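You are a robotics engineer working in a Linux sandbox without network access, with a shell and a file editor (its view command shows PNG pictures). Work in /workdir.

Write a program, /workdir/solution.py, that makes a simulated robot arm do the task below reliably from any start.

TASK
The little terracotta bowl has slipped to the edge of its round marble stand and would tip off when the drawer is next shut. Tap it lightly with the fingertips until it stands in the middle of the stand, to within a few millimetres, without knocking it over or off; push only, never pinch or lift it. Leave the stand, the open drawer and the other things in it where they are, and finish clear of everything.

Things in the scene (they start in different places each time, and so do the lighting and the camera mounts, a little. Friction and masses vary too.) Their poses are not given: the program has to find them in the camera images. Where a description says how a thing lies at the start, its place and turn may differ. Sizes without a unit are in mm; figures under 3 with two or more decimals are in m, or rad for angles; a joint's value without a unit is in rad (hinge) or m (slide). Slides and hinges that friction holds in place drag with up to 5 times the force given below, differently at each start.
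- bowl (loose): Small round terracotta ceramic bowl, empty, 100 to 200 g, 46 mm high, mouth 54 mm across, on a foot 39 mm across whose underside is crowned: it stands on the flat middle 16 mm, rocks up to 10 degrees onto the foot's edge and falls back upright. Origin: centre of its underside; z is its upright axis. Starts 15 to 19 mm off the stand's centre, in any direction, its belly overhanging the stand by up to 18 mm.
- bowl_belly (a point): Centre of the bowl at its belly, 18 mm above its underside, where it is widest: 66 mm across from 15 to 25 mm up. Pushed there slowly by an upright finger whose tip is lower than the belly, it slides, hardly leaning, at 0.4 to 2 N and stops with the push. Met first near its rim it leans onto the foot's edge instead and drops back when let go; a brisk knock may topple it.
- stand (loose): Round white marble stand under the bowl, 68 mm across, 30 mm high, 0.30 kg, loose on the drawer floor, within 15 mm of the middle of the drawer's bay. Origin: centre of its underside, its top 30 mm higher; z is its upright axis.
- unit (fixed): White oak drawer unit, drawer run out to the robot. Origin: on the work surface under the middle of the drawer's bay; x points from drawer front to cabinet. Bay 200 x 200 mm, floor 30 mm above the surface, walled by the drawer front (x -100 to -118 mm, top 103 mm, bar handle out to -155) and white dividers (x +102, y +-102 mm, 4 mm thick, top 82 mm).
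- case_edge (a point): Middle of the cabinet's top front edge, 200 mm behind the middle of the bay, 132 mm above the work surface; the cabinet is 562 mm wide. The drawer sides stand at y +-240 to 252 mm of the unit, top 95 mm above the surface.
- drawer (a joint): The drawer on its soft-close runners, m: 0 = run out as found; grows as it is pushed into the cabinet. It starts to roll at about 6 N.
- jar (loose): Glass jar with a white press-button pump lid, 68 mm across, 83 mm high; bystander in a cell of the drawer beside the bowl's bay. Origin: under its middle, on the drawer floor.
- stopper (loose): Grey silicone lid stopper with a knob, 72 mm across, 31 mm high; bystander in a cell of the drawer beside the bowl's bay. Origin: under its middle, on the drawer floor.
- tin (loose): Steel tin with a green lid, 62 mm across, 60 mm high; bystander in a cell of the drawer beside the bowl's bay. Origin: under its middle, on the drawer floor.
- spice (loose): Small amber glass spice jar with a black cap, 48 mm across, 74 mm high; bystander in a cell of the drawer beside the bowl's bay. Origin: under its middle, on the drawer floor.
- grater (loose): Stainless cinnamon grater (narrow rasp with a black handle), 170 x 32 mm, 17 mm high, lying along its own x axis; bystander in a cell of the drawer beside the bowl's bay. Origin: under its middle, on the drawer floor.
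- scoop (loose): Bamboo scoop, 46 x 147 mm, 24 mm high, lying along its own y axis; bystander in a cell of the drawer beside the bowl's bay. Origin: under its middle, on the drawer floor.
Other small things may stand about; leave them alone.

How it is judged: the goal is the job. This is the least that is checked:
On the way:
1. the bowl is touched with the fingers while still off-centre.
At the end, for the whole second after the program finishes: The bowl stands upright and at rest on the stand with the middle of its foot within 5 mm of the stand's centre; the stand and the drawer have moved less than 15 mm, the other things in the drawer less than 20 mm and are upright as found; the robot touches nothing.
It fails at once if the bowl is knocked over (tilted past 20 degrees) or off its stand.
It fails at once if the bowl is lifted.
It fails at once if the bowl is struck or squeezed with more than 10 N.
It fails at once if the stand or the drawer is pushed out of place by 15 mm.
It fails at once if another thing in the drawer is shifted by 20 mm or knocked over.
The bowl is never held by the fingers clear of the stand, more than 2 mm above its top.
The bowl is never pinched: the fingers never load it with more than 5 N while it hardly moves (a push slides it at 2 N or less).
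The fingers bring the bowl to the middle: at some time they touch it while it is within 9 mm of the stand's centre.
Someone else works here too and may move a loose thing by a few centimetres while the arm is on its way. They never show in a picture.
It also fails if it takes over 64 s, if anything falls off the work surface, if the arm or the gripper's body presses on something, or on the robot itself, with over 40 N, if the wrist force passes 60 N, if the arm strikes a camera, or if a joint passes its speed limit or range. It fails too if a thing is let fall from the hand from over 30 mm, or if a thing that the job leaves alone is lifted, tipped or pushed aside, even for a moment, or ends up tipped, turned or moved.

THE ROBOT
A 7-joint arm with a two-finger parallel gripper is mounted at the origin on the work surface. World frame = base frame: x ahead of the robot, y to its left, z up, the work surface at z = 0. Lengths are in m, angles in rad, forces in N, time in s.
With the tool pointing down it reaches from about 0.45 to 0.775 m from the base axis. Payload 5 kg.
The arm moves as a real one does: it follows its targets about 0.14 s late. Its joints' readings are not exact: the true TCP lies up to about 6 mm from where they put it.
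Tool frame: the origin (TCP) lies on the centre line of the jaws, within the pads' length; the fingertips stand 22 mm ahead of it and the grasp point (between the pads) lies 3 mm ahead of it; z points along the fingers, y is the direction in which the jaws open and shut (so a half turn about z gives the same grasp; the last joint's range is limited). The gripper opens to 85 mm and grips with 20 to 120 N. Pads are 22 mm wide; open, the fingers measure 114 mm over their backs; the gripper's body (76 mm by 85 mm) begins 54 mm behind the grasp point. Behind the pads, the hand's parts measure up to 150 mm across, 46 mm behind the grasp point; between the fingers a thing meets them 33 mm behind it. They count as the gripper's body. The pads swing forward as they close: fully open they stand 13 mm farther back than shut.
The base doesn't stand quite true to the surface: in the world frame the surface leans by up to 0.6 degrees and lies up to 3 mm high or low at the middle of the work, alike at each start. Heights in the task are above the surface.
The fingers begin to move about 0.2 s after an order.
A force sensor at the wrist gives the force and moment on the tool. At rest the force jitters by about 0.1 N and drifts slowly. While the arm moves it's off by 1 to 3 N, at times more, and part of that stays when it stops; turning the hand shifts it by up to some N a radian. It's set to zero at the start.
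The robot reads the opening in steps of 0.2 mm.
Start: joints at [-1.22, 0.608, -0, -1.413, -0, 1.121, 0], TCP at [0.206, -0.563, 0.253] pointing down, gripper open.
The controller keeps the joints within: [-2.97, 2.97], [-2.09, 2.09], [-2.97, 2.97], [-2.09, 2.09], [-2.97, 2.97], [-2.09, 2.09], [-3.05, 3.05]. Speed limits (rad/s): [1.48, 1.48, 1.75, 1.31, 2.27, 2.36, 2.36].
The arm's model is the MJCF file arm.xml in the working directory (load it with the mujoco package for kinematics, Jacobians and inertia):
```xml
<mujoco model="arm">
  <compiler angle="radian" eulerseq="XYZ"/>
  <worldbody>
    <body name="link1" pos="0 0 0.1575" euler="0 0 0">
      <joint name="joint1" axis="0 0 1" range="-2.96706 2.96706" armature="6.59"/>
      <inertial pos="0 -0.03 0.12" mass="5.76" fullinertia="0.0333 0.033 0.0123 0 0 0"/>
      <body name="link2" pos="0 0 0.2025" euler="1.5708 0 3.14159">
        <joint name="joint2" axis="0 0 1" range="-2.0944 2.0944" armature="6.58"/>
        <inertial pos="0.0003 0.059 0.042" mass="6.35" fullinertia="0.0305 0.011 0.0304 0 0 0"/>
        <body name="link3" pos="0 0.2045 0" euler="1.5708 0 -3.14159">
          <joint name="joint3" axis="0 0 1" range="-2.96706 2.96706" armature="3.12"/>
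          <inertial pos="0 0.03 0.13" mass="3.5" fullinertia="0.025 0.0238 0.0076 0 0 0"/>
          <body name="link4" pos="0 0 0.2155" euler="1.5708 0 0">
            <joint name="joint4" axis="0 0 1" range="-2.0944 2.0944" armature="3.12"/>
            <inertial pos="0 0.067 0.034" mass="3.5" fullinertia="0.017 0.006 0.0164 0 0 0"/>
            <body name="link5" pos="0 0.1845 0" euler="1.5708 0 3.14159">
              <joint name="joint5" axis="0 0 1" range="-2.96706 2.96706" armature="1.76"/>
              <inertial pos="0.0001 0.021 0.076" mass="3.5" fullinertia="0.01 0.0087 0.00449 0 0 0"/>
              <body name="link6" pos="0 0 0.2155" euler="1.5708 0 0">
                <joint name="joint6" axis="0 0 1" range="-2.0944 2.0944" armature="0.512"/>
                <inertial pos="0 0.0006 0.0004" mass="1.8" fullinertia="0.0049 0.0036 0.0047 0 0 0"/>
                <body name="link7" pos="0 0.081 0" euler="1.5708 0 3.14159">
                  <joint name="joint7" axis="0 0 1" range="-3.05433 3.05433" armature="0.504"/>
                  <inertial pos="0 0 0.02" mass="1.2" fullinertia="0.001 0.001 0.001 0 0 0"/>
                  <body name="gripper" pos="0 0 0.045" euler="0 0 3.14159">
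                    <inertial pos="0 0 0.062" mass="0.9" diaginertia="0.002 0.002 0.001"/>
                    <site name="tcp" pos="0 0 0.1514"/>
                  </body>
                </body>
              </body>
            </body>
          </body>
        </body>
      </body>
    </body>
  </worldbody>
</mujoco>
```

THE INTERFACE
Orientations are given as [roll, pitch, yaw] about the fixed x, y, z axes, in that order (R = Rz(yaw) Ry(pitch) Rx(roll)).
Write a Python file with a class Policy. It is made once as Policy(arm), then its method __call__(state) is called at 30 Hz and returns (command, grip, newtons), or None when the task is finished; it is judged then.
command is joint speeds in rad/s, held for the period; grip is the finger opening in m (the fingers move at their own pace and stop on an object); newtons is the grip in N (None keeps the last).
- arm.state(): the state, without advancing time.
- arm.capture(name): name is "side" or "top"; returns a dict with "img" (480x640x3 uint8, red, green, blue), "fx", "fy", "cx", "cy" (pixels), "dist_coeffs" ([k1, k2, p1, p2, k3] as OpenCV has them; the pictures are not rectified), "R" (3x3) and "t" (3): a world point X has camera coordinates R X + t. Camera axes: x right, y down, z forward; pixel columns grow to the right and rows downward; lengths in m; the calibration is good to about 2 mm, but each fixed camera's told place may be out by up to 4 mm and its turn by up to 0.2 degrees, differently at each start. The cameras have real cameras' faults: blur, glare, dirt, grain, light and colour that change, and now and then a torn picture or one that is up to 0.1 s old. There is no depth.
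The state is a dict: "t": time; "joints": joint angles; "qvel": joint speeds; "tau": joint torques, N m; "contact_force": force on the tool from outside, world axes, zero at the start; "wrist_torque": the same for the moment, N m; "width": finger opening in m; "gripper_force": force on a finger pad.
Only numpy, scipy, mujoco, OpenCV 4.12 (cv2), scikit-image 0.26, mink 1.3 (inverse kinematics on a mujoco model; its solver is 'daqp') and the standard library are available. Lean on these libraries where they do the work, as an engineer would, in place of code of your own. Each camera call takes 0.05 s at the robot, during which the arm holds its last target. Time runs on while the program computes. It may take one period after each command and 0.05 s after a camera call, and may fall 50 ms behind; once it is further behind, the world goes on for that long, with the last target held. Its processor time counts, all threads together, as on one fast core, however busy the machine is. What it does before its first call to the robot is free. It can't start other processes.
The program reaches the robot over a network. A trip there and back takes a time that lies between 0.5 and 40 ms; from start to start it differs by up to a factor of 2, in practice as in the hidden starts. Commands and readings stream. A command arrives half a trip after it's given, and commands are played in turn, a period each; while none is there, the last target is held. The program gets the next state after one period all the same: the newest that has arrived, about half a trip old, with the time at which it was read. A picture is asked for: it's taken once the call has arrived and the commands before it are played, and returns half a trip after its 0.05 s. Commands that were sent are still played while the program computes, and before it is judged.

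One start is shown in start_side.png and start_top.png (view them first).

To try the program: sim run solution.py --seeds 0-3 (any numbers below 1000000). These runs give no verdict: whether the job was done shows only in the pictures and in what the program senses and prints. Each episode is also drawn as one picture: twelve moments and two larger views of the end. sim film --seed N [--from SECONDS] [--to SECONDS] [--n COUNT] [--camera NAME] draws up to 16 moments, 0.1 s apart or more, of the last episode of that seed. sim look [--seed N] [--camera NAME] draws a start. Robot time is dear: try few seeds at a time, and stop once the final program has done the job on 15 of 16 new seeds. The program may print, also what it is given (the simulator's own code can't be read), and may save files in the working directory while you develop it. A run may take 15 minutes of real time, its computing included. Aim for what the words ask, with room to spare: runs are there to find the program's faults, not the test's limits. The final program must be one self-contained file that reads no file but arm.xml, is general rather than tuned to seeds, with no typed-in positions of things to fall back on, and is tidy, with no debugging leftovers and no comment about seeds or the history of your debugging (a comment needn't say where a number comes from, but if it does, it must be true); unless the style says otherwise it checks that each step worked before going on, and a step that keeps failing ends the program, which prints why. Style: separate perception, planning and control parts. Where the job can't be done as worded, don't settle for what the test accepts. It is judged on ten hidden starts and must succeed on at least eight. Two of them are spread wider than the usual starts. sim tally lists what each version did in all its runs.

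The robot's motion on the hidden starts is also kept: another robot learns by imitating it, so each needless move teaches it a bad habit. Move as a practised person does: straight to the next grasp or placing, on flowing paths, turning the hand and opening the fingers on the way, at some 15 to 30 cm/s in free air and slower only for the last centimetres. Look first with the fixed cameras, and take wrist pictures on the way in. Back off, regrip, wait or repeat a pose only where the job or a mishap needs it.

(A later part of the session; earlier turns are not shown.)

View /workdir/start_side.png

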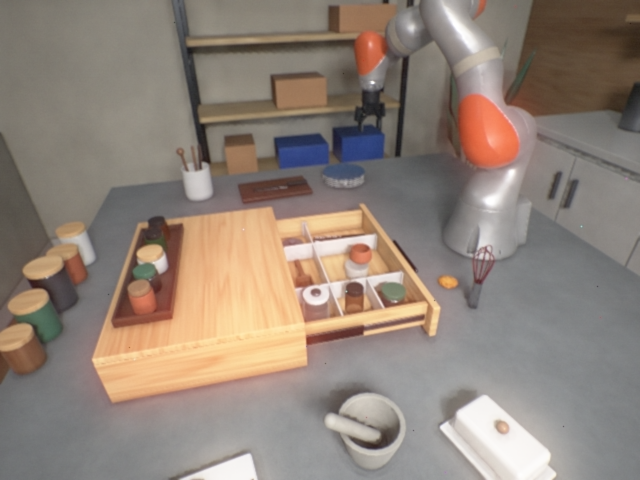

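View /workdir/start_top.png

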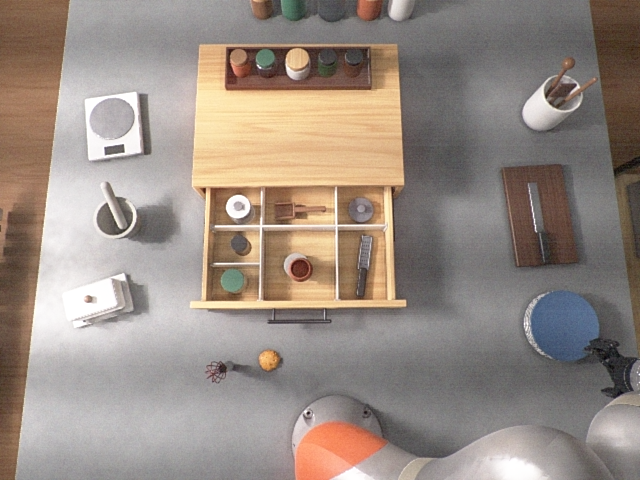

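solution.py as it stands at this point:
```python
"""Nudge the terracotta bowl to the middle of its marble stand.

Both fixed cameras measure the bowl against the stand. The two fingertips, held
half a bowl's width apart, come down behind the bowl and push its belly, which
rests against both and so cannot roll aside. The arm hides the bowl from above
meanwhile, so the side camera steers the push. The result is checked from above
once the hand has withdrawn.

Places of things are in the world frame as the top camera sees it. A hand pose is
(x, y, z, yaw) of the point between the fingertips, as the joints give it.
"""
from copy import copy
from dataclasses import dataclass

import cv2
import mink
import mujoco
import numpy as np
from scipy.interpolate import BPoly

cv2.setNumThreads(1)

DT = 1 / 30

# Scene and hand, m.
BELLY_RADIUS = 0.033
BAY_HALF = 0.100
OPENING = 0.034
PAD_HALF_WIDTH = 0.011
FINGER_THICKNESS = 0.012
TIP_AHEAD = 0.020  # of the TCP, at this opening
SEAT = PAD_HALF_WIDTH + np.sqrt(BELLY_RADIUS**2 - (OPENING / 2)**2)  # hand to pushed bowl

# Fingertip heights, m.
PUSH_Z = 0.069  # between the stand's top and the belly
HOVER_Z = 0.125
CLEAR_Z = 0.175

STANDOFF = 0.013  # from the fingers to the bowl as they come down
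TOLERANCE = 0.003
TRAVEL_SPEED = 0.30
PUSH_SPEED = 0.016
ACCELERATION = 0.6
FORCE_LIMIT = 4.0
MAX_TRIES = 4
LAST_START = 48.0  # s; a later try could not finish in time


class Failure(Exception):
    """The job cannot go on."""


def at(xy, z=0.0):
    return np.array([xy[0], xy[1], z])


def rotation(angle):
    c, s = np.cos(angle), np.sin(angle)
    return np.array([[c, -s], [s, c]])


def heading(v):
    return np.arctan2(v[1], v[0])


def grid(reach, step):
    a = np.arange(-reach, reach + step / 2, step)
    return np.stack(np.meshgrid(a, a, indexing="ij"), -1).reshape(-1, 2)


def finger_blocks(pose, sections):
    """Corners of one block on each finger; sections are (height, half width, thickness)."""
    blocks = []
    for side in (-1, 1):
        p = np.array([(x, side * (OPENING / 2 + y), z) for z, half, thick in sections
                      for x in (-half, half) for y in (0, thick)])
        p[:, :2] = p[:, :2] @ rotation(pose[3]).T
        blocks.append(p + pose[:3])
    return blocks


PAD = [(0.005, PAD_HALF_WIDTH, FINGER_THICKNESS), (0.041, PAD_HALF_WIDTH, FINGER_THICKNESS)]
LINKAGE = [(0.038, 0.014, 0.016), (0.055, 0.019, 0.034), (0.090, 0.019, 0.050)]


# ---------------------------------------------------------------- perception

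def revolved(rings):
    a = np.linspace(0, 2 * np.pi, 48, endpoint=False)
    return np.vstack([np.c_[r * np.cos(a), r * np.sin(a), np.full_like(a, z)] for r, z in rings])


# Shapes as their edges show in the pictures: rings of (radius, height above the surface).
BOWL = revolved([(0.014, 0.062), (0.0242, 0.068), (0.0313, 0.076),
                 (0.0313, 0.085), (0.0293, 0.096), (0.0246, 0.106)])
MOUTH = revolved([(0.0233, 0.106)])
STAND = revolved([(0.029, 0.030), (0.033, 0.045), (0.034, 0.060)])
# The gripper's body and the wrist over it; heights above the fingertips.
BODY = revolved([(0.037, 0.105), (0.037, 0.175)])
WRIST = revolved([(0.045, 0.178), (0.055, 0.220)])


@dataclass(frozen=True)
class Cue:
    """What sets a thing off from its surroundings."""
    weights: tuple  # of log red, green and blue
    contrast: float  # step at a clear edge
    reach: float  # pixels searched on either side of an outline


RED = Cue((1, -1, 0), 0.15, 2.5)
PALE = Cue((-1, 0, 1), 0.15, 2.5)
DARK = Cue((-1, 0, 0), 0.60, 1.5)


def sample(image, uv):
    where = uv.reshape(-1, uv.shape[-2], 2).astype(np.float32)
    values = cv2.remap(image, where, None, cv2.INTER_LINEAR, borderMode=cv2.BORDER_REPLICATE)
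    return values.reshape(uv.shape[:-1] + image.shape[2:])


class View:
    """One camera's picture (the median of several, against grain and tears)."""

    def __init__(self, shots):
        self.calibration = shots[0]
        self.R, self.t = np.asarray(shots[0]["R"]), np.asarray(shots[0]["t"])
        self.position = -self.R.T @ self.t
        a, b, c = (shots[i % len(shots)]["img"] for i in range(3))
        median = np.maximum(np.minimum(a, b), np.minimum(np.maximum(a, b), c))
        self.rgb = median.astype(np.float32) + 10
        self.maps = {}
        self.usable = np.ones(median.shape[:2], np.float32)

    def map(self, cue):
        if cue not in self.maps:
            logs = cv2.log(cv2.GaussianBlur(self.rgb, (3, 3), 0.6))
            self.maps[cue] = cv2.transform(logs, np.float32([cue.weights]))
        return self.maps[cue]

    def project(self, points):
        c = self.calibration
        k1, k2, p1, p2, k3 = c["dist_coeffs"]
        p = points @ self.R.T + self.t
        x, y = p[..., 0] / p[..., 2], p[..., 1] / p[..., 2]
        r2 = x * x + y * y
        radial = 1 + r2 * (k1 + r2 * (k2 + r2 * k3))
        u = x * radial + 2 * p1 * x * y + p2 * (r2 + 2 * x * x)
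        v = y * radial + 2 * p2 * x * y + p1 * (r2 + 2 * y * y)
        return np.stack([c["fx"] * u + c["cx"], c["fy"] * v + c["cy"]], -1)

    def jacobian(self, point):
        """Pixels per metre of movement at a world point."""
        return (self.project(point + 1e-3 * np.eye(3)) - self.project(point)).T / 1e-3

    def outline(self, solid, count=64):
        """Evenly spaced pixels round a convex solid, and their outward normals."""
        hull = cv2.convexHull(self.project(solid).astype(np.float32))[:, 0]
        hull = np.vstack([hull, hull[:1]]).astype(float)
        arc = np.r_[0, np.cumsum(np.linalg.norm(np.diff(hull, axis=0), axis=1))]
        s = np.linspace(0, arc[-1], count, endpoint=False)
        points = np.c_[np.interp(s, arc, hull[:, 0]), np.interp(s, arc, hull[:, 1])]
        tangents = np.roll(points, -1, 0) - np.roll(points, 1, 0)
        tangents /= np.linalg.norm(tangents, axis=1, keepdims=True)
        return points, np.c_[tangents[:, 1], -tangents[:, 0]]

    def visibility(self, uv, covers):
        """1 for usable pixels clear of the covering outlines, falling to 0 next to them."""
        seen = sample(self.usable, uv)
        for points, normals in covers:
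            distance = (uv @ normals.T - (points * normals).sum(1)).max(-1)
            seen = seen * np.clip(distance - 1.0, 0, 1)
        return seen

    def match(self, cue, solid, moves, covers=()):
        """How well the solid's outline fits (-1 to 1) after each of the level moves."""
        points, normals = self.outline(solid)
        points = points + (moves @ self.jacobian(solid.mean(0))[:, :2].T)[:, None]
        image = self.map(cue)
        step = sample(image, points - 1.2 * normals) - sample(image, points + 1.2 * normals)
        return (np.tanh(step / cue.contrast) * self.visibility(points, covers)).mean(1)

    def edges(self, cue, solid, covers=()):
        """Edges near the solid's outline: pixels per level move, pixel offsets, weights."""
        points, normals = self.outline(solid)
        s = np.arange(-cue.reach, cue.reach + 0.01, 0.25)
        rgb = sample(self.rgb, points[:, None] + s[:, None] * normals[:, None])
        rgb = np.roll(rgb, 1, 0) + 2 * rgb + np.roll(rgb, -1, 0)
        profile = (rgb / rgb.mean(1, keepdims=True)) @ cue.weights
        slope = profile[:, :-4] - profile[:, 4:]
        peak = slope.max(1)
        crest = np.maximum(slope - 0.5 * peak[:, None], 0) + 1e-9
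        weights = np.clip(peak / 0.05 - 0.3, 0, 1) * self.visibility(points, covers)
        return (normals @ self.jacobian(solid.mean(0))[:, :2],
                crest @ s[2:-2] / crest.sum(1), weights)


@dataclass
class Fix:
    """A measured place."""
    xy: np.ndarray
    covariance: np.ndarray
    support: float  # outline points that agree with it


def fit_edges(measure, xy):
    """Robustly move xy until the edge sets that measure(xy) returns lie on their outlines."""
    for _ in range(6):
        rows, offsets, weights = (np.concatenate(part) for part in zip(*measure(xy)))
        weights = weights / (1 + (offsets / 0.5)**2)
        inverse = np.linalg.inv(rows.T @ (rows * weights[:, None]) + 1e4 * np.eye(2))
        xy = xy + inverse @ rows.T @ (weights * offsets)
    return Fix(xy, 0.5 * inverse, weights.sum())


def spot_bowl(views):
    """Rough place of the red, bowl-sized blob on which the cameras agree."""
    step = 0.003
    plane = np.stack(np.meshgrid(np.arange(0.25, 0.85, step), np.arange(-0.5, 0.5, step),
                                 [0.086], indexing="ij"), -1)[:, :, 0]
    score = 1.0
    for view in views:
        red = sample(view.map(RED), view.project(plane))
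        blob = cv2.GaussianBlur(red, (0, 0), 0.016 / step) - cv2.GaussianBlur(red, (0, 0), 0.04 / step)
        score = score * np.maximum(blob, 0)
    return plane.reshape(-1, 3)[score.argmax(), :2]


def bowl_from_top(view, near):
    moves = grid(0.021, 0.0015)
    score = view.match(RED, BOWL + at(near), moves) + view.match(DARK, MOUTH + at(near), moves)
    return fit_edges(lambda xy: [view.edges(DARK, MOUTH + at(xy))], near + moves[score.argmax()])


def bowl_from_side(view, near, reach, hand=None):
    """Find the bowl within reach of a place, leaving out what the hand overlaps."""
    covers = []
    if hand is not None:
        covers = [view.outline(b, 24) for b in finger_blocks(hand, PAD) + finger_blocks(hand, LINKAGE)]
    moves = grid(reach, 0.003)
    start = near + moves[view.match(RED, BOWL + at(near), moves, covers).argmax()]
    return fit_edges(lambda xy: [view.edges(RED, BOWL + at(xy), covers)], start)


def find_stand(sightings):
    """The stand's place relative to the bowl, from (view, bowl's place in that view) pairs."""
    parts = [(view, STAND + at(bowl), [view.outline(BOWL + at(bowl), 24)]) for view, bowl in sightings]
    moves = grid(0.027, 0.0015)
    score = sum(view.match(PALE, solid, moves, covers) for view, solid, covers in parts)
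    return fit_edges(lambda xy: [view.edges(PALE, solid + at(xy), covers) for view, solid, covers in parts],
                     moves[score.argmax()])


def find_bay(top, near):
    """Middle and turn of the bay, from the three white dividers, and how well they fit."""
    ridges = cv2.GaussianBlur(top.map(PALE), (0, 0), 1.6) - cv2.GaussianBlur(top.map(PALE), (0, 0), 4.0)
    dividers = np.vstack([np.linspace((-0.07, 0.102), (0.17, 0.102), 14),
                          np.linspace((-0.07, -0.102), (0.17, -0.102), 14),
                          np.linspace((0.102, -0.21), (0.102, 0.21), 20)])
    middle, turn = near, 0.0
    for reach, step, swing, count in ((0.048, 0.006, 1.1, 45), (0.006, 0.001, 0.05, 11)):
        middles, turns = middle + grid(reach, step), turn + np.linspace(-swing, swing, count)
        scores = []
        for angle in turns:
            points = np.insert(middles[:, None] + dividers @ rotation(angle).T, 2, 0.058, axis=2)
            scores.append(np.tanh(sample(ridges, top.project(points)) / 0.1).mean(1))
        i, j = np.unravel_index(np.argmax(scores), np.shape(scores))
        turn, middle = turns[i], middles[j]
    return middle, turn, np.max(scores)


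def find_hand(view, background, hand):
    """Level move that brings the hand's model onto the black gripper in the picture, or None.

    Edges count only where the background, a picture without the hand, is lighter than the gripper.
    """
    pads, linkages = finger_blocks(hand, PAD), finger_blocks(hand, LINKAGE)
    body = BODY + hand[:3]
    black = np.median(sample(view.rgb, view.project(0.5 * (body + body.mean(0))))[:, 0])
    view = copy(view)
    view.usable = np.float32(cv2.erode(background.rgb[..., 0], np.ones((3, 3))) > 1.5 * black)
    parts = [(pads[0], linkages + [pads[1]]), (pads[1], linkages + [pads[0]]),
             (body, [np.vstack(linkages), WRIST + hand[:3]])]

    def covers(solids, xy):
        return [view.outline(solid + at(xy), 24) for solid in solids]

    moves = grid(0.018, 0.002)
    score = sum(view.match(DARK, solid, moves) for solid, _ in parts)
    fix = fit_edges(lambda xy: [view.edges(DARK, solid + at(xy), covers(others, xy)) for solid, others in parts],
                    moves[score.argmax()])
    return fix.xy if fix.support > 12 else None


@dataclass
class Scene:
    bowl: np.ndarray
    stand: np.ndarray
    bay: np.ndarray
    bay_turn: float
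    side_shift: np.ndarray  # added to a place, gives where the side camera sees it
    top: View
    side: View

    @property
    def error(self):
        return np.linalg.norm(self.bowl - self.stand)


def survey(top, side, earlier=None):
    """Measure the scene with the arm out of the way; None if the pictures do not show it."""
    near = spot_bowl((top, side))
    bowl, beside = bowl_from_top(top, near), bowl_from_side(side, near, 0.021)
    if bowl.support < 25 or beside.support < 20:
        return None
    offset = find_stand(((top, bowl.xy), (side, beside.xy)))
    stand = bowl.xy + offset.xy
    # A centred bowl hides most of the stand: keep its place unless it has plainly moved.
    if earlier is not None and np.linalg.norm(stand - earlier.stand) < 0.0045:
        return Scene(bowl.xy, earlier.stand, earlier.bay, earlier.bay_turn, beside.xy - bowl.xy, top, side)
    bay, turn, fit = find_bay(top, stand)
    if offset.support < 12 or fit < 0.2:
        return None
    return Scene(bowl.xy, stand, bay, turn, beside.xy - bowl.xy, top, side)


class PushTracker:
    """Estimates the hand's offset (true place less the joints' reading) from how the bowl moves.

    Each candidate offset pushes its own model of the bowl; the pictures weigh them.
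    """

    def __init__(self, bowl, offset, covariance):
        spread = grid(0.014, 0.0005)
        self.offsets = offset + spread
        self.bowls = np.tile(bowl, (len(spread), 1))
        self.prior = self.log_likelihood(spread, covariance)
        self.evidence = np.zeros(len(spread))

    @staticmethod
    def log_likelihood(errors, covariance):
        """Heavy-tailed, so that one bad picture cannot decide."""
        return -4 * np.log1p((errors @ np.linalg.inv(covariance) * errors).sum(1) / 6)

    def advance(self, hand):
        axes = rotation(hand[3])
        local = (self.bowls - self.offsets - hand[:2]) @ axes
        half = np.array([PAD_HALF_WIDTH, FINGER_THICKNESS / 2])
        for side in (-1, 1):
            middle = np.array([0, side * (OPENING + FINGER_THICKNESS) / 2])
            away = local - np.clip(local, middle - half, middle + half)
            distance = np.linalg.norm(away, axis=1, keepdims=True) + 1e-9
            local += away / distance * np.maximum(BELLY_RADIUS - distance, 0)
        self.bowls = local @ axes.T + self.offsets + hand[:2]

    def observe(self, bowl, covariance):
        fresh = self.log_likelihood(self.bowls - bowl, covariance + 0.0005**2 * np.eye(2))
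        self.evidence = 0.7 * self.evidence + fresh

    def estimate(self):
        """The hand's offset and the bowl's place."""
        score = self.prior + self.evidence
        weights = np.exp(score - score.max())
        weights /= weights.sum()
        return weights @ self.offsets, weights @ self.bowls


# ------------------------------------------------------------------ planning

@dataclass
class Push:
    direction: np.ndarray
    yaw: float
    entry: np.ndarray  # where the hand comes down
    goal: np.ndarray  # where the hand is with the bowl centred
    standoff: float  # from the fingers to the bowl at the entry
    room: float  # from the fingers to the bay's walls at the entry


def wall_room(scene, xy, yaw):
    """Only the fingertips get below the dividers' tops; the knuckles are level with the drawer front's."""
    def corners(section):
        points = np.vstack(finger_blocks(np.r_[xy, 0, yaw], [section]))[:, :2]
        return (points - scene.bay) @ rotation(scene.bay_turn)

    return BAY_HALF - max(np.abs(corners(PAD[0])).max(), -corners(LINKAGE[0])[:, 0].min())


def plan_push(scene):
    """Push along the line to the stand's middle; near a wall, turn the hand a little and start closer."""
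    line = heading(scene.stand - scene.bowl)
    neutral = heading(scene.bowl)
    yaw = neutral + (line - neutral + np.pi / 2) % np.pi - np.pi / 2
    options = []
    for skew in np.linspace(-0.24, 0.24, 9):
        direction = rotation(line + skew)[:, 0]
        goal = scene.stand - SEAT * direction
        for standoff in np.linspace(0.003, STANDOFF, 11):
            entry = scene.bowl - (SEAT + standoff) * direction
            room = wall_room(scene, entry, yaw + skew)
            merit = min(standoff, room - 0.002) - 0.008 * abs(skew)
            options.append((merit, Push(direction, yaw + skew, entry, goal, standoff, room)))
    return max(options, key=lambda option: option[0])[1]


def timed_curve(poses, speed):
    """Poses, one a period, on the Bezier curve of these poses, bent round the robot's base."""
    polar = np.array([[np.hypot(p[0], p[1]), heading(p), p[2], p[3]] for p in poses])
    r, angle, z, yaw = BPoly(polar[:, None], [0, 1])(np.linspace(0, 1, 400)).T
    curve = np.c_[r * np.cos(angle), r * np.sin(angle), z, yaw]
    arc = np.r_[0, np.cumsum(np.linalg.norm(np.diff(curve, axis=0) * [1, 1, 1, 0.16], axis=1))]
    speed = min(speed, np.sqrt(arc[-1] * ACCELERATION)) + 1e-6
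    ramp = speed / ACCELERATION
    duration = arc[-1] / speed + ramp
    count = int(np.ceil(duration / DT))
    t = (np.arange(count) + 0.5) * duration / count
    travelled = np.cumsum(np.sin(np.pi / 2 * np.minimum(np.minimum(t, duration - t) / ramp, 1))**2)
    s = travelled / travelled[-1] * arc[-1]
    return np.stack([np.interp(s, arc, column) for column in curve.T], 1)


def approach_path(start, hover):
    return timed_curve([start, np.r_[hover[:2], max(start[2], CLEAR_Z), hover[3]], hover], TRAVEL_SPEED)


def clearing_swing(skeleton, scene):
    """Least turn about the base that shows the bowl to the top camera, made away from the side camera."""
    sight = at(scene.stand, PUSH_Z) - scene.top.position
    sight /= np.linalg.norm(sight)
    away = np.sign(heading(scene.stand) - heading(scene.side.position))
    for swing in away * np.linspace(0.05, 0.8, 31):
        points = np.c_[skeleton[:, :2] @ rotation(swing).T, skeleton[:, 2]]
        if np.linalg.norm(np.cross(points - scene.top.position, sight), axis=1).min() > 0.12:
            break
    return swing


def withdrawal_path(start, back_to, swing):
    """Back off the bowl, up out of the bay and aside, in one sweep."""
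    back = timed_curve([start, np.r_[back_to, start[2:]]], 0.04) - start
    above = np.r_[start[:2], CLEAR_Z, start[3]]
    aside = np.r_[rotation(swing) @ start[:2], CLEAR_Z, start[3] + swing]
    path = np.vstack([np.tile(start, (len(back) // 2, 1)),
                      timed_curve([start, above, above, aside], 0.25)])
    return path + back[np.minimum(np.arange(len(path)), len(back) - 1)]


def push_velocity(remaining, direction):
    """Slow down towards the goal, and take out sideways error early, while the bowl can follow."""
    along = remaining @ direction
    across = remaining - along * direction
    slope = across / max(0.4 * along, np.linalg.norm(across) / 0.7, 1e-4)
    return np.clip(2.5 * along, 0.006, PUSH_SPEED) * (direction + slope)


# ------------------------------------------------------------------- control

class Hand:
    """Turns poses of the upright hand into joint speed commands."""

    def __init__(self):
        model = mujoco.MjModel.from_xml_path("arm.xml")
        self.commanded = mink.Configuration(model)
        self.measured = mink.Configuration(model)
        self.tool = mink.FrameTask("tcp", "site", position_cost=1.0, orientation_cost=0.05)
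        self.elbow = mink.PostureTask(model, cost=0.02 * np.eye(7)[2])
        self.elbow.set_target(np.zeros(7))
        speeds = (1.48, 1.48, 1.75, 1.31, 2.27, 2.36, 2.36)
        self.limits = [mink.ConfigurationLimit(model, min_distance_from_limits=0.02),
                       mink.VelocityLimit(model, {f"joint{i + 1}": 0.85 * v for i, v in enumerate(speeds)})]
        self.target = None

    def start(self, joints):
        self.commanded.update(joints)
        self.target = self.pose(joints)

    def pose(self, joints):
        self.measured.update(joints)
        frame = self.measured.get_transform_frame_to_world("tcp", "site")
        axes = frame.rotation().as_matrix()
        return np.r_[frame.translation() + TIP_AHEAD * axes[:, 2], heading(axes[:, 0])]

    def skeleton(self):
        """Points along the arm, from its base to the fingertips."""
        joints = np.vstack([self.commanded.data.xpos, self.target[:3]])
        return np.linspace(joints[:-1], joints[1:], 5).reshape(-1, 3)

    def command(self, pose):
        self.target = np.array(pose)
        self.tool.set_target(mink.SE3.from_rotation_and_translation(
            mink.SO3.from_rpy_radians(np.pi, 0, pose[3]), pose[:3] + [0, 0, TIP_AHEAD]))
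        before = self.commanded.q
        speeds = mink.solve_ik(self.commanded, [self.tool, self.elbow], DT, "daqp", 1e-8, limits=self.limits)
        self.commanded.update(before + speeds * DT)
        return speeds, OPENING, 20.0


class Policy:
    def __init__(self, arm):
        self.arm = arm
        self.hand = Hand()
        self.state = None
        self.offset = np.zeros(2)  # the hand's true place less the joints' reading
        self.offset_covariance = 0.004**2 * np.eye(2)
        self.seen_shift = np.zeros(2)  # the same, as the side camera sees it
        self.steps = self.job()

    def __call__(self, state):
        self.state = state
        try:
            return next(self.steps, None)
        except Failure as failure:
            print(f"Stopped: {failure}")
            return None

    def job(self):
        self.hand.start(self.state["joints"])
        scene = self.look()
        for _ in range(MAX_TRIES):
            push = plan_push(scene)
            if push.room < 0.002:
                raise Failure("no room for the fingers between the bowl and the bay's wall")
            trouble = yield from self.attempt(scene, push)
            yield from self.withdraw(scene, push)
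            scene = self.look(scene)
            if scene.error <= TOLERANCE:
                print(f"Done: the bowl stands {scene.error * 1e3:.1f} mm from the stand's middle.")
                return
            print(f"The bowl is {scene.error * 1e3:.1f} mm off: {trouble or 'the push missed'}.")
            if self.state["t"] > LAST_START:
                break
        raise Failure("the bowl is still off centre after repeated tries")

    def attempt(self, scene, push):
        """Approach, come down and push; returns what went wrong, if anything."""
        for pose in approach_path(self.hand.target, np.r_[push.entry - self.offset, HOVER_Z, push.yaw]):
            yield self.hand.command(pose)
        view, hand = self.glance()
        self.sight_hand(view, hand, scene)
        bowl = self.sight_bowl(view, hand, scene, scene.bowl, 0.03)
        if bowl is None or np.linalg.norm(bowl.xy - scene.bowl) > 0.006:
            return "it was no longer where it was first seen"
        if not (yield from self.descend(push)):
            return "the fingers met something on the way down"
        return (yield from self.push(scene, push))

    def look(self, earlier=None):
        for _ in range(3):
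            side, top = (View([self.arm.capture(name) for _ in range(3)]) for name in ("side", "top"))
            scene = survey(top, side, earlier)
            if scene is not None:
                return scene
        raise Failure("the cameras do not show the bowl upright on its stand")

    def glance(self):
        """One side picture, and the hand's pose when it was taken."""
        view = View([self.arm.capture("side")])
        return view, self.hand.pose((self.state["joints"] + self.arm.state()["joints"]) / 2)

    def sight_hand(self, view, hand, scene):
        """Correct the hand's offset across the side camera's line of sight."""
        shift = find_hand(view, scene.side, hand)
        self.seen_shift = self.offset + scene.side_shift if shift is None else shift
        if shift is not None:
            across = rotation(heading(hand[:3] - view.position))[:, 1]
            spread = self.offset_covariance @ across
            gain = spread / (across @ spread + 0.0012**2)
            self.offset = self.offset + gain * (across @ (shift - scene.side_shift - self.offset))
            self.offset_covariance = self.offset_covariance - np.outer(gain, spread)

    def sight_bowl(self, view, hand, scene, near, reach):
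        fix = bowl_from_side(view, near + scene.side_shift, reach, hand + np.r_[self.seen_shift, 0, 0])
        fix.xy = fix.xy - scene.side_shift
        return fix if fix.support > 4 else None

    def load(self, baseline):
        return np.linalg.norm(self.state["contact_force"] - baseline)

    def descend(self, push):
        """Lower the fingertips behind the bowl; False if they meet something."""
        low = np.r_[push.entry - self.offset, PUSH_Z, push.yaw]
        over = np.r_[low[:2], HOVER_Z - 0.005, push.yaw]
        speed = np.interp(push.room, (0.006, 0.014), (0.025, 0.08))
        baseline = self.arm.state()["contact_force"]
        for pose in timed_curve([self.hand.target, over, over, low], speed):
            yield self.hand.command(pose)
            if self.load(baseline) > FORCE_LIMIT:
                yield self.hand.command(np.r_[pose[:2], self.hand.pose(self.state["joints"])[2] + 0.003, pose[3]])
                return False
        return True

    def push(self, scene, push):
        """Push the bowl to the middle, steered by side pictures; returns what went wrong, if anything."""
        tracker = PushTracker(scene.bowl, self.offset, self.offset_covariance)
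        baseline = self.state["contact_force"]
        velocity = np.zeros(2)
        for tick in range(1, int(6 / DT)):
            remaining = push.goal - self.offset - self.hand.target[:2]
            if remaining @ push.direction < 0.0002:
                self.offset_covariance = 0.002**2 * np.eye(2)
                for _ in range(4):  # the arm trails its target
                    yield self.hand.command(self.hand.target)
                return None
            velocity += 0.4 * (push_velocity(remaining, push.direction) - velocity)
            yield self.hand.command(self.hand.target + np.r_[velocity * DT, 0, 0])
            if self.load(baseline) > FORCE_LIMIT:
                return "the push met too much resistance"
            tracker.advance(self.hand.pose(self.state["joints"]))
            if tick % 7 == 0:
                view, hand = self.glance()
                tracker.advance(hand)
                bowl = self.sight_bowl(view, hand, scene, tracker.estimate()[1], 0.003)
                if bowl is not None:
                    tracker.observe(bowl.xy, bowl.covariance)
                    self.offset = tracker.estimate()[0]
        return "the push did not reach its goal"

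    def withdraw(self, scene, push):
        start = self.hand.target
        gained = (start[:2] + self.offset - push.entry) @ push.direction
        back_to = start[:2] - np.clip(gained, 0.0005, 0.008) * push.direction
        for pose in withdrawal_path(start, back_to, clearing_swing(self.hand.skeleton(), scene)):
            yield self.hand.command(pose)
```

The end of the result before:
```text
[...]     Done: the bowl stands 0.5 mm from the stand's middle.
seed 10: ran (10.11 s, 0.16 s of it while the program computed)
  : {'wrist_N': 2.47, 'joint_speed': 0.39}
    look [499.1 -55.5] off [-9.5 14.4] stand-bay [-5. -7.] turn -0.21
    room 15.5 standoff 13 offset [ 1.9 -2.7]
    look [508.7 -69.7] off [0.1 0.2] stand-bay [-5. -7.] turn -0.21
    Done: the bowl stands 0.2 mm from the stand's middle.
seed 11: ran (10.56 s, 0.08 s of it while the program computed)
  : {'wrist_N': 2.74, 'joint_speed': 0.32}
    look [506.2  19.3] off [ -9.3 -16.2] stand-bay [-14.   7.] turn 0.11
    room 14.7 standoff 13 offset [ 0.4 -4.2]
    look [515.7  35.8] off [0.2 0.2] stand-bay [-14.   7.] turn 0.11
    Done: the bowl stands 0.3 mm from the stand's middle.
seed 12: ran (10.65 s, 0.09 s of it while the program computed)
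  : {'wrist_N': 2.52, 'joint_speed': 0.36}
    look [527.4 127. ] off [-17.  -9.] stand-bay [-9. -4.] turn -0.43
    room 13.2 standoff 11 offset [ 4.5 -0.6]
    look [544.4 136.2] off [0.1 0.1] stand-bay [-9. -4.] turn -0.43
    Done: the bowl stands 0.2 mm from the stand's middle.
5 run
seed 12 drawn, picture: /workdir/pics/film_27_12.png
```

```bash
cd /workdir; python an.py 5 9 10 8 | sed 's/array//g' | cut -c1-130
```

View /workdir/m.png

```bash
cd /workdir; sed -n '/^class Policy/,$p' solution.py
```

```text
seed 5
 look [-16.   -4.4] shift [1.9 5.1]
  pred [-16.   -4.4] meas (([-16.1,  -4.7]), ([0.4, 0.5]), 58) seen [  0.9 -13.3] off [ 4.  -1.1]
  pred [-15.6  -4.1] meas (([-16.1,  -4.8]), ([0.4, 0.6]), 49) seen [  0.9 -13.3] off [ 4.  -1.1]
  pred [-15.2  -3.9] meas (([-16.,  -5.]), ([0.5, 0.6]), 45) seen [  0.9 -13.3] off [ 3.5 -2.3]
  pred [-13.5  -3.9] meas (([-14. ,  -4.4]), ([0.5, 0.6]), 41) seen [  0.9 -13.3] off [ 2.7 -3.9]
  pred [-10.7  -3.6] meas (([-10.3,  -2. ]), ([0.5, 0.6]), 40) seen [  0.9 -13.3] off [ 2.4 -5.1]
  pred [-6.8 -0.9] meas (([-7.2, -0.9]), ([0.5, 0.6]), 41) seen [  0.9 -13.3] off [ 2.9 -2.9]
  pred [-3.6 -0.7] meas (([-3.7, -1. ]), ([0.5, 0.6]), 42) seen [  0.9 -13.3] off [ 2.8 -2.8]
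  pred [-1.7 -0.5] meas (([-1.7, -0.5]), ([0.5, 0.6]), 43) seen [  0.9 -13.3] off [ 2.8 -2.9]
 look [-0.1  0.7] shift [2.  4.7]
 width 34.068
seed 9
 look [-15.   3.] shift [ 1.5 15.2]
  pred [-15.   3.] meas (([-15.,   3.]), ([0.5, 0.8]), 55) seen [ 6.6 -8.3] off [ 7.5 -1.9]
  pred [-15.   3.] meas (([-15.1,   3.1]), ([0.5, 0.8]), 55) seen [ 6.6 -8.3] off [ 7.5 -1.9]
  pred [-15.   3.] meas (([-15. ,   3.1]), ([0.6, 0.8]), 47) seen [ 6.6 -8.3] off [ 7.5 -1.9]
  pred [-14.8   3. ] meas (([-15.1,   3.1]), ([0.6, 0.8]), 43) seen [ 6.6 -8.3] off [ 7.5 -1.9]
  pred [-13.4   2.7] meas (([-14.7,   2.6]), ([0.6, 0.8]), 41) seen [ 6.6 -8.3] off [ 7.2 -2. ]
  pred [-11.4   2.2] meas (([-11.6,   0.7]), ([0.6, 0.8]), 42) seen [ 6.6 -8.3] off [ 6.5 -2.2]
  pred [-8.1  0.5] meas (([-7.7,  0.7]), ([0.6, 0.8]), 43) seen [ 6.6 -8.3] off [ 6.2 -4.1]
  pred [-4.1  1. ] meas (([-4. ,  1.4]), ([0.6, 0.8]), 42) seen [ 6.6 -8.3] off [ 6.6 -3.7]
  pred [-1.9  0.6] meas (([-1.9,  0.8]), ([0.6, 0.8]), 42) seen [ 6.6 -8.3] off [ 6.8 -3.4]
 look [0.1 0.5] shift [ 1.7 14.9]
 width 34.068
seed 10
 look [-9.5 14.4] shift [ 2.3 11.5]
  pred [-9.5 14.4] meas (([-9.5, 14.3]), ([0.5, 0.9]), 47) seen [ 2.3 -8.8] off [ 4.2 -1.3]
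  pred [-9.5 14.4] meas (([-9.2, 15.4]), ([0.7, 1.4]), 22) seen [ 2.3 -8.8] off [ 4.2 -1.3]
  pred [-9.5 14.4] meas (([-9.3, 15.3]), ([0.7, 1.5]), 20) seen [ 2.3 -8.8] off [ 4.2 -1.2]
  pred [-9.4 14.2] meas (([-9.4, 15.3]), ([0.7, 1.6]), 18) seen [ 2.3 -8.8] off [ 4.3 -1. ]
  pred [-9.2 13.6] meas (([-9.4, 14.6]), ([0.7, 1.8]), 16) seen [ 2.3 -8.8] off [ 4.4 -0.4]
  pred [-8.  12.3] meas (([-9.5, 12.2]), ([0.7, 1.9]), 16) seen [ 2.3 -8.8] off [4.6 0.7]
  pred [-6.9 10.1] meas (([-8.9,  8.5]), ([0.7, 2. ]), 15) seen [ 2.3 -8.8] off [4.  1.6]
  pred [-5.6  5.7] meas (([-6.1,  4.3]), ([0.8, 2. ]), 14) seen [ 2.3 -8.8] off [ 2.1 -0.9]
  pred [-2.5  2.8] meas (([-2.9,  2.1]), ([0.7, 1.9]), 16) seen [ 2.3 -8.8] off [ 1.9 -2. ]
  pred [-0.9  1.2] meas (([-0.9,  0.5]), ([0.7, 1.9]), 16) seen [ 2.3 -8.8] off [ 1.8 -2.4]
 look [0.1 0.2] shift [ 2.2 11.2]
 width 34.068
seed 8
 look [13.7 -7.7] shift [-1.9 -2.1]
  pred [13.7 -7.7] meas (([13.7, -7.9]), ([0.4, 0.6]), 60) seen [  2.1 -11.4] off [ 3.8 -0.7]
  pred [13.7 -7.7] meas (([13.6, -7.8]), ([0.4, 0.6]), 58) seen [  2.1 -11.4] off [ 3.8 -0.7]
  pred [13.7 -7.7] meas (([13.8, -7.7]), ([0.4, 0.7]), 55) seen [  2.1 -11.4] off [ 3.8 -0.7]
  pred [13.6 -7.6] meas (([13.9, -7.9]), ([0.4, 0.7]), 52) seen [  2.1 -11.4] off [ 3.8 -0.8]
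  pred [13.  -7.1] meas (([13.7, -7.7]), ([0.5, 0.7]), 47) seen [  2.1 -11.4] off [ 3.8 -1.5]
  pred [11.3 -6.4] meas (([12.7, -7.5]), ([0.5, 0.7]), 44) seen [  2.1 -11.4] off [ 4.  -2.7]
  pred [ 9.4 -5.6] meas (([ 9.9, -6.5]), ([0.5, 0.7]), 45) seen [  2.1 -11.4] off [ 4.8 -4.1]
  pred [ 6.7 -4.3] meas (([ 7.1, -3.5]), ([0.5, 0.7]), 45) seen [  2.1 -11.4] off [ 4.9 -5.5]
  pred [ 4.  -1.4] meas (([ 4.4, -1.1]), ([0.5, 0.7]), 45) seen [  2.1 -11.4] off [ 5. -4.]
  pred [ 1.9 -0.7] meas (([ 2. , -0.5]), ([0.5, 0.7]), 45) seen [  2.1 -11.4] off [ 5.1 -3.8]
 look [ 0.2 -0.5] shift [-1.7 -1.8]
 width 34.068
```

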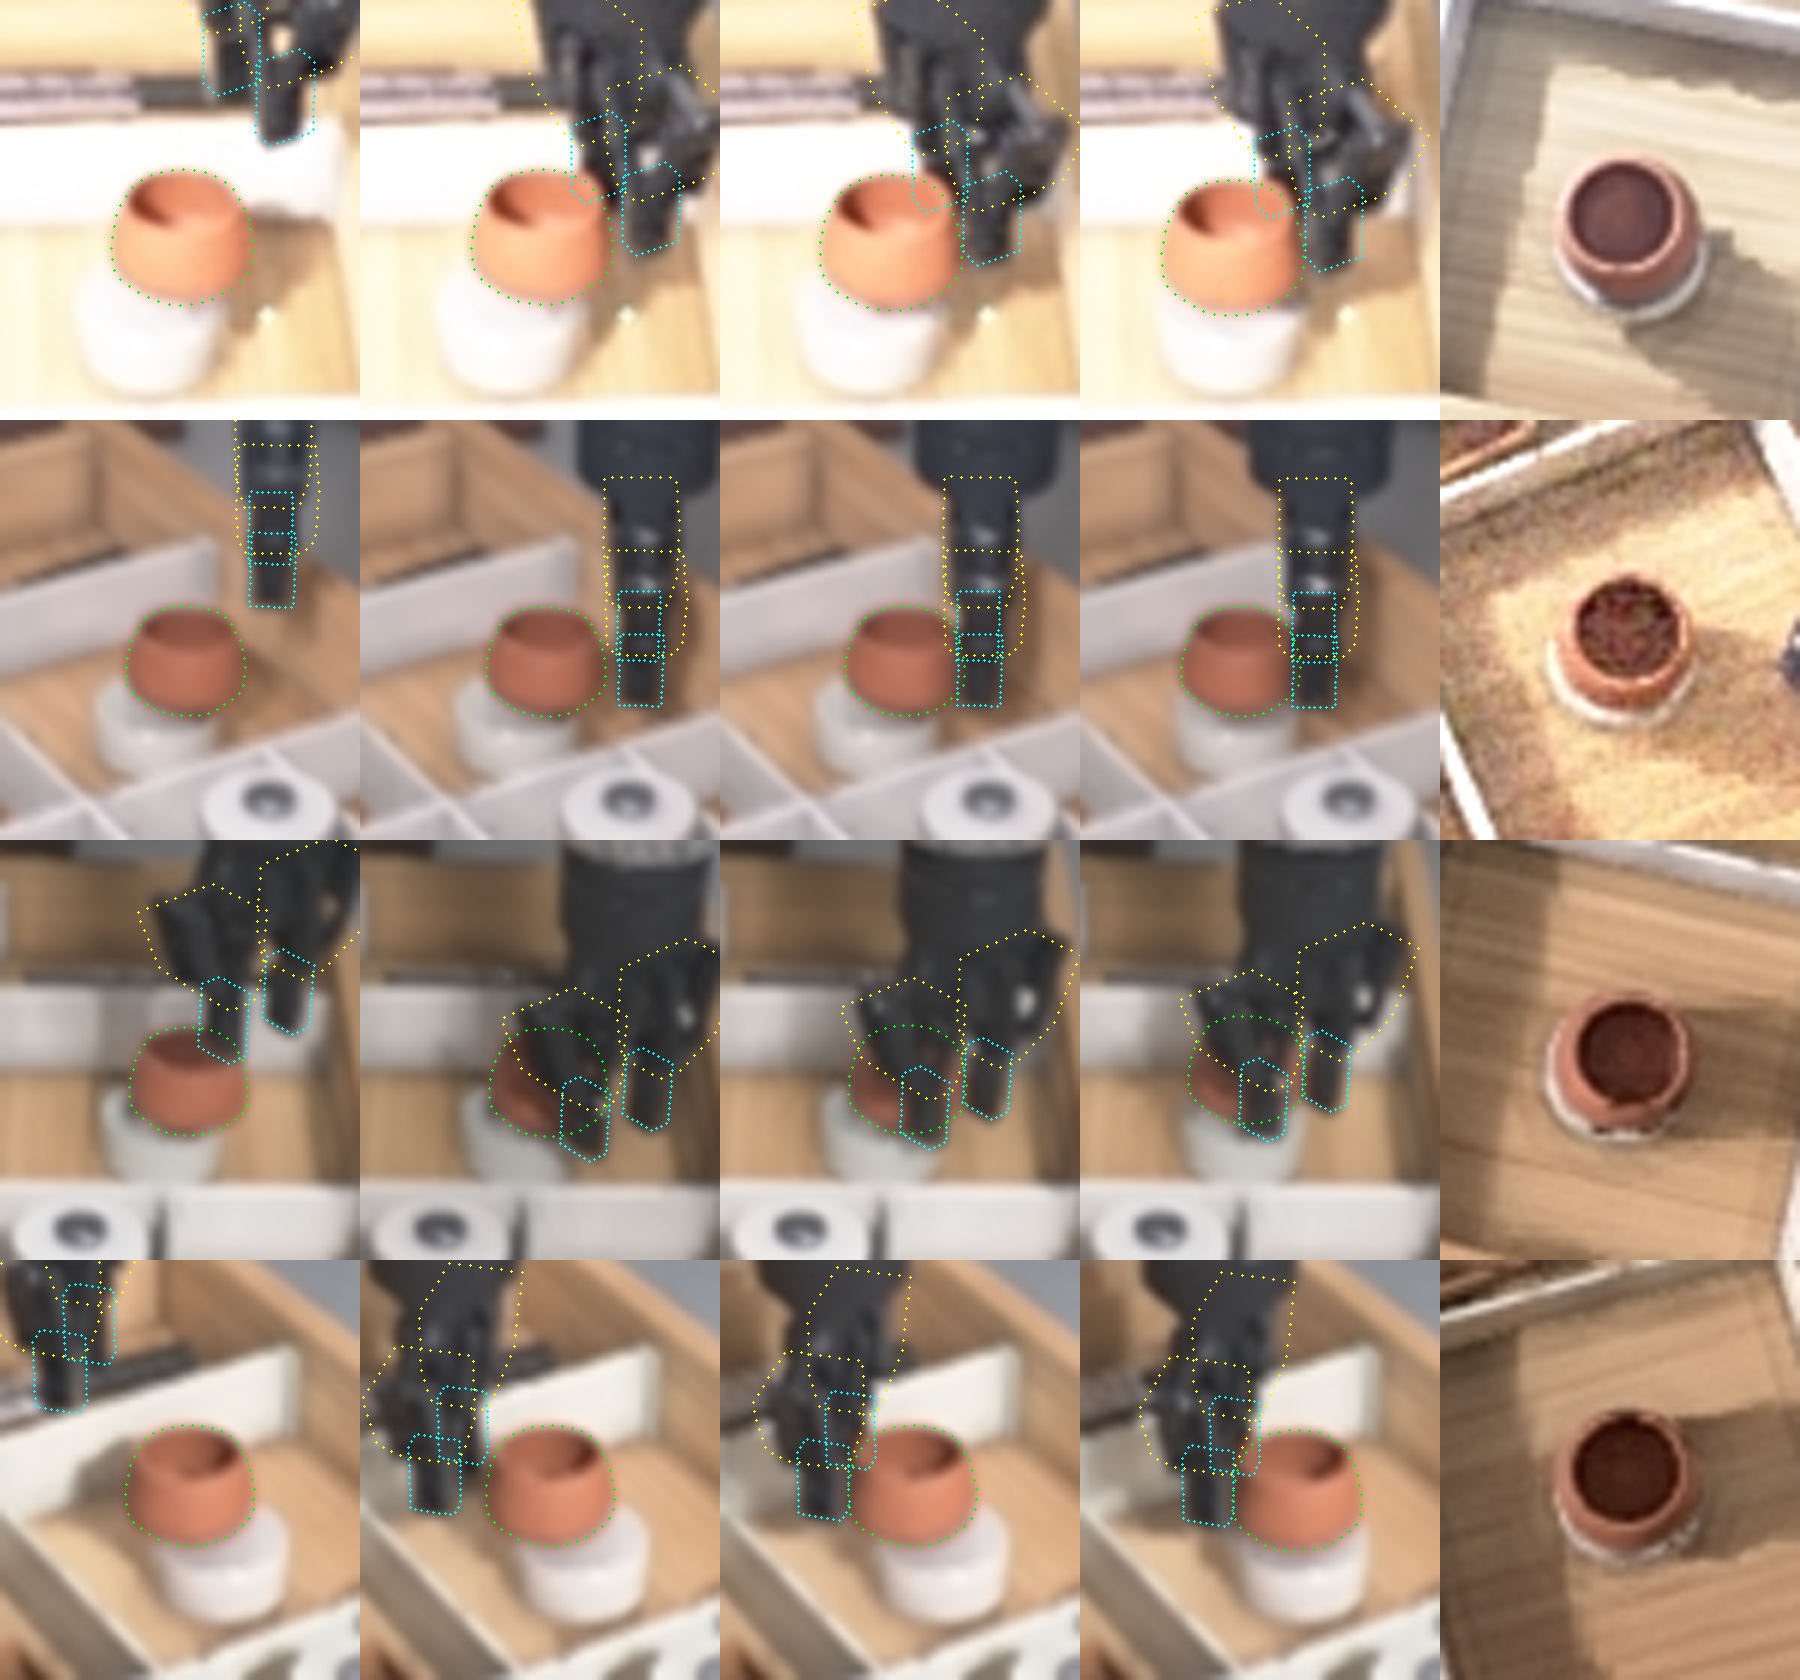

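```text
class Policy:
    def __init__(self, arm):
        self.arm = arm
        self.hand = Hand()
        self.state = None
        self.offset = np.zeros(2)  # the hand's true place less the joints' reading
        self.offset_covariance = 0.004**2 * np.eye(2)
        self.seen_shift = np.zeros(2)  # the same, as the side camera sees it
        self.steps = self.job()

    def __call__(self, state):
        self.state = state
        try:
            return next(self.steps, None)
        except Failure as failure:
            print(f"Stopped: {failure}")
            return None

    def job(self):
        self.hand.start(self.state["joints"])
        scene = self.look()
        for _ in range(MAX_TRIES):
            push = plan_push(scene)
            if push.room < 0.002:
                raise Failure("no room for the fingers between the bowl and the bay's wall")
            trouble = yield from self.attempt(scene, push)
            yield from self.withdraw(scene, push)
            scene = self.look(scene)
            if scene.error <= TOLERANCE:
                print(f"Done: the bowl stands {scene.error * 1e3:.1f} mm from the stand's middle.")
                return
            print(f"The bowl is {scene.error * 1e3:.1f} mm off: {trouble or 'the push missed'}.")
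            if self.state["t"] > LAST_START:
                break
        raise Failure("the bowl is still off centre after repeated tries")

    def attempt(self, scene, push):
        """Approach, come down and push; returns what went wrong, if anything."""
        for pose in approach_path(self.hand.target, np.r_[push.entry - self.offset, HOVER_Z, push.yaw]):
            yield self.hand.command(pose)
        view, hand = self.glance()
        self.sight_hand(view, hand, scene)
        bowl = self.sight_bowl(view, hand, scene, scene.bowl, 0.03)
        if bowl is None or np.linalg.norm(bowl.xy - scene.bowl) > 0.006:
            return "it was no longer where it was first seen"
        if not (yield from self.descend(push)):
            return "the fingers met something on the way down"
        return (yield from self.push(scene, push))

    def look(self, earlier=None):
        for _ in range(3):
            side, top = (View([self.arm.capture(name) for _ in range(3)]) for name in ("side", "top"))
            scene = survey(top, side, earlier)
            if scene is not None:
                return scene
        raise Failure("the cameras do not show the bowl upright on its stand")

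    def glance(self):
        """One side picture, and the hand's pose when it was taken."""
        view = View([self.arm.capture("side")])
        return view, self.hand.pose((self.state["joints"] + self.arm.state()["joints"]) / 2)

    def sight_hand(self, view, hand, scene):
        """Correct the hand's offset across the side camera's line of sight."""
        shift = find_hand(view, scene.side, hand)
        self.seen_shift = self.offset + scene.side_shift if shift is None else shift
        if shift is not None:
            across = rotation(heading(hand[:3] - view.position))[:, 1]
            spread = self.offset_covariance @ across
            gain = spread / (across @ spread + 0.0012**2)
            self.offset = self.offset + gain * (across @ (shift - scene.side_shift - self.offset))
            self.offset_covariance = self.offset_covariance - np.outer(gain, spread)

    def sight_bowl(self, view, hand, scene, near, reach):
        fix = bowl_from_side(view, near + scene.side_shift, reach, hand + np.r_[self.seen_shift, 0, 0])
        fix.xy = fix.xy - scene.side_shift
        return fix if fix.support > 4 else None

    def load(self, baseline):
        return np.linalg.norm(self.state["contact_force"] - baseline)

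    def descend(self, push):
        """Lower the fingertips behind the bowl; False if they meet something."""
        low = np.r_[push.entry - self.offset, PUSH_Z, push.yaw]
        over = np.r_[low[:2], HOVER_Z - 0.005, push.yaw]
        speed = np.interp(push.room, (0.006, 0.014), (0.025, 0.08))
        baseline = self.arm.state()["contact_force"]
        for pose in timed_curve([self.hand.target, over, over, low], speed):
            yield self.hand.command(pose)
            if self.load(baseline) > FORCE_LIMIT:
                yield self.hand.command(np.r_[pose[:2], self.hand.pose(self.state["joints"])[2] + 0.003, pose[3]])
                return False
        return True

    def push(self, scene, push):
        """Push the bowl to the middle, steered by side pictures; returns what went wrong, if anything."""
        tracker = PushTracker(scene.bowl, self.offset, self.offset_covariance)
        baseline = self.state["contact_force"]
        velocity = np.zeros(2)
        for tick in range(1, int(6 / DT)):
            remaining = push.goal - self.offset - self.hand.target[:2]
            if remaining @ push.direction < 0.0002:
                self.offset_covariance = 0.002**2 * np.eye(2)
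                for _ in range(4):  # the arm trails its target
                    yield self.hand.command(self.hand.target)
                return None
            velocity += 0.4 * (push_velocity(remaining, push.direction) - velocity)
            yield self.hand.command(self.hand.target + np.r_[velocity * DT, 0, 0])
            if self.load(baseline) > FORCE_LIMIT:
                return "the push met too much resistance"
            tracker.advance(self.hand.pose(self.state["joints"]))
            if tick % 7 == 0:
                view, hand = self.glance()
                tracker.advance(hand)
                bowl = self.sight_bowl(view, hand, scene, tracker.estimate()[1], 0.003)
                if bowl is not None:
                    tracker.observe(bowl.xy, bowl.covariance)
                    self.offset = tracker.estimate()[0]
        return "the push did not reach its goal"

    def withdraw(self, scene, push):
        start = self.hand.target
        gained = (start[:2] + self.offset - push.entry) @ push.direction
        back_to = start[:2] - np.clip(gained, 0.0005, 0.008) * push.direction
        for pose in withdrawal_path(start, back_to, clearing_swing(self.hand.skeleton(), scene)):
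            yield self.hand.command(pose)
```

```bash
cd /workdir; python - <<'E'
s=open('solution.py').read()
def R(a,b):
    global s
    assert s.count(a)==1,a
    s=s.replace(a,b)
R("from scipy.interpolate import BPoly\n","from scipy.interpolate import BPoly\nfrom skimage.feature import peak_local_max\n")
R('''def spot_bowl(views):
    """Rough place of the red, bowl-sized blob on which the cameras agree."""''','''def red_spots(views):
    """Rough places of the strongest red, bowl-sized blobs on which the cameras agree."""''')
R("    return plane.reshape(-1, 3)[score.argmax(), :2]\n","    return [plane[i, j, :2] for i, j in peak_local_max(score, min_distance=12, num_peaks=3)]\n")
R('''    near = spot_bowl((top, side))
    bowl, beside = bowl_from_top(top, near), bowl_from_side(side, near, 0.021)
    if bowl.support < 25 or beside.support < 20:
        return None
''','''    fits = [(bowl_from_top(top, near), bowl_from_side(side, near, 0.021)) for near in red_spots((top, side))]
    fits = [(above, beside) for above, beside in fits if above.support > 25 and beside.support > 20]
    if not fits:
        return None
    bowl, beside = max(fits, key=lambda pair: pair[0].support + pair[1].support)
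''')
R('''        view, hand = self.glance()
        self.sight_hand(view, hand, scene)
        bowl = self.sight_bowl(view, hand, scene, scene.bowl, 0.03)
        if bowl is None or np.linalg.norm(bowl.xy - scene.bowl) > 0.006:
''','''        if not self.bowl_in_place(scene):
''')
R('''    def sight_hand(self''','''    def bowl_in_place(self, scene):
        """With the hand over the bay, take its bearings and check that nobody has moved the bowl."""
        for _ in range(2):
            view, hand = self.glance()
            self.sight_hand(view, hand, scene)
            bowl = self.sight_bowl(view, hand, scene, scene.bowl, 0.03)
            if bowl is not None and bowl.support > 15 and np.linalg.norm(bowl.xy - scene.bowl) < 0.004:
                return True
        return False

    def sight_hand(self''')
R('''scene, near, reach):
        fix =''','''scene, near, reach):
        """The bowl's place from a side picture with the hand in it, or None if it is hidden."""
        fix =''')
R('''        velocity = np.zeros(2)
''','''        velocity = np.zeros(2)
        strays = 0
''')
R('''                bowl = self.sight_bowl(view, hand, scene, tracker.estimate()[1], 0.003)
                if bowl is not None:
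                    tracker.observe(bowl.xy, bowl.covariance)
                    self.offset = tracker.estimate()[0]
''','''                expected = tracker.estimate()[1]
                bowl = self.sight_bowl(view, hand, scene, expected, 0.003)
                if bowl is None:
                    continue
                strays = strays + 1 if np.linalg.norm(bowl.xy - expected) > 0.007 else 0
                if strays == 2:
                    return "it did not follow the fingers"
                tracker.observe(bowl.xy, bowl.covariance)
                self.offset = tracker.estimate()[0]
''')
R("FORCE_LIMIT = 4.0\n","BUMP_FORCE = 5.5\nPUSH_FORCE = 4.0\n")
R("> FORCE_LIMIT:\n                yield","> BUMP_FORCE:\n                yield");R("> FORCE_LIMIT","> PUSH_FORCE")
R("np.interp(push.room, (0.006, 0.014), (0.025, 0.08))","np.interp(push.standoff, (0.004, 0.011), (0.035, 0.08))")
R('''                yield self.hand.command(np.r_[pose[:2], self.hand.pose(self.state["joints"])[2] + 0.003, pose[3]])
''','''                height = self.hand.pose(self.state["joints"])[2]
                yield self.hand.command(np.r_[pose[:2], height + 0.003, pose[3]])
''')
R('''        self.offset_covariance = 0.004**2 * np.eye(2)
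        self.seen_shift = np.zeros(2)  # the same, as the side camera sees it
''','''        self.seen_shift = np.zeros(2)  # the same, as the side camera sees it
        self.offset_covariance = 0.004**2 * np.eye(2)
''')
open('solution.py','w').write(s)
E
cat > t6.py <<'E'
import pickle,glob,time
from solution import *
np.set_printoptions(precision=1,suppress=True,linewidth=200)
for f in sorted(glob.glob('data/r*.pkl')):
    D=pickle.load(open(f,'rb'));top,side=(View([p for n,p in D['pics'] if n==m][:3]) for m in('top','side'))
    t=time.time();sc=survey(top,side);t=time.time()-t
    L=D['log'];i=np.argmax(L[:,3]<.12501);j=np.argmax(L[:,3]<.06901);k=j+np.argmax(L[j:,3]>.06901)-8
    print(f,(sc.bowl-sc.stand)*1e3,[(round(bowl_from_top(top,n).support),round(bowl_from_side(side,n,.021).support)) for n in red_spots((top,side))],round(t,2),np.array([np.linalg.norm(L[i:j,9:12]-L[i+1,9:12],axis=1).max(),np.linalg.norm(L[j:k,9:12]-L[j+1,9:12],axis=1).max()]))
E
python t6.py
cat solution.py dbg_tail.py > inj.py; cat >> inj.py <<'E'
_Q=Policy
class Policy(_Q):
    n=0
    def look(s,e=None):
        r=super().look(e);s.n+=1
        if s.n==1: r.bowl=r.bowl+[.005,.028];r.stand=r.stand+[.005,.028]
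        if s.n==2: r.stand=r.stand+[.001,.0065]
        return r
E
sim run inj.py --seeds 13-14
```

```text
data/r0.pkl [-3.  17.3] [(59, 56), (19, 12), (13, 18)] 0.15 [2.6 1.7]
data/r1.pkl [ 10.9 -12.6] [(61, 59), (28, 13), (21, 12)] 0.12 [2.4 1.6]
data/r10.pkl [-9.5 14.4] [(61, 60), (26, 10), (11, 10)] 0.12 [2.2 1.2]
data/r11.pkl [ -9.3 -16.2] [(60, 61), (21, 14), (20, 17)] 0.15 [2.1 1.5]
data/r12.pkl [-17.  -9.] [(61, 58), (19, 9), (26, 9)] 0.14 [2.6 1.9]
data/r2.pkl [-15.3  -4.3] [(62, 63), (23, 12), (25, 12)] 0.14 [2.7 2.6]
data/r4.pkl [-13.2 -11.2] [(58, 61), (20, 13), (26, 12)] 0.13 [2.5 1.7]
data/r5.pkl [-16.   -4.4] [(62, 57), (23, 11), (30, 13)] 0.11 [1.6 1. ]
data/r6.pkl [  1.3 -17.6] [(61, 58), (26, 21), (20, 7)] 0.12 [2.2 1.3]
data/r7.pkl [-6.8 17.5] [(60, 52), (24, 10), (28, 13)] 0.13 [2.9 1.3]
data/r8.pkl [13.7 -7.7] [(60, 60), (23, 13), (17, 6)] 0.13 [1.9 1.3]
data/r9.pkl [-15.   3.] [(60, 54), (29, 11), (32, 6)] 0.12 [2.5 1.7]
seed 13: ran (20.85 s, 0.27 s of it while the program computed)
  peaks (forces smoothed over 0.04 s; joint_speed as a share of its limit): {'wrist_N': 2.76, 'joint_speed': 0.5}
  printed:
    look [551.  134.6] off [-18.1  -4.8] stand-bay [-15.   8.] turn -0.04
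    room 8.5 standoff 7 offset [ 5.8 -1.7]
    look [551.1 134.6] off [-18.   -4.6] stand-bay [-15.   6.] turn -0.04
    The bowl is 22.0 mm off: it was no longer where it was first seen.
    room 4.3 standoff 3 offset [ 6.7 -1.7]
    look [570.  145.4] off [1.2 8.9] stand-bay [-13.   5.] turn -0.06
    The bowl is 9.0 mm off: the push missed.
    room 21.6 standoff 13 offset [7.9 0.3]
    look [567.8 138.6] off [-1.  2.] stand-bay [-13.   5.] turn -0.06
    Done: the bowl stands 2.3 mm from the stand's middle.
    /workdir/data/r_53731770.pkl
seed 14: ran (1.71 s, 0.1 s of it while the program computed)
  peaks (forces smoothed over 0.04 s; joint_speed as a share of its limit): {'wrist_N': 0.03, 'joint_speed': 0.0}
  printed:
    look [520.8  -1.3] off [ 6.5 16.1] stand-bay [-1.  0.] turn -0.24
    Stopped: no room for the fingers between the bowl and the bay's wall
    /workdir/data/r_54480902.pkl
seed 13 drawn, picture: /workdir/pics/film_29_13.png
2 run
```

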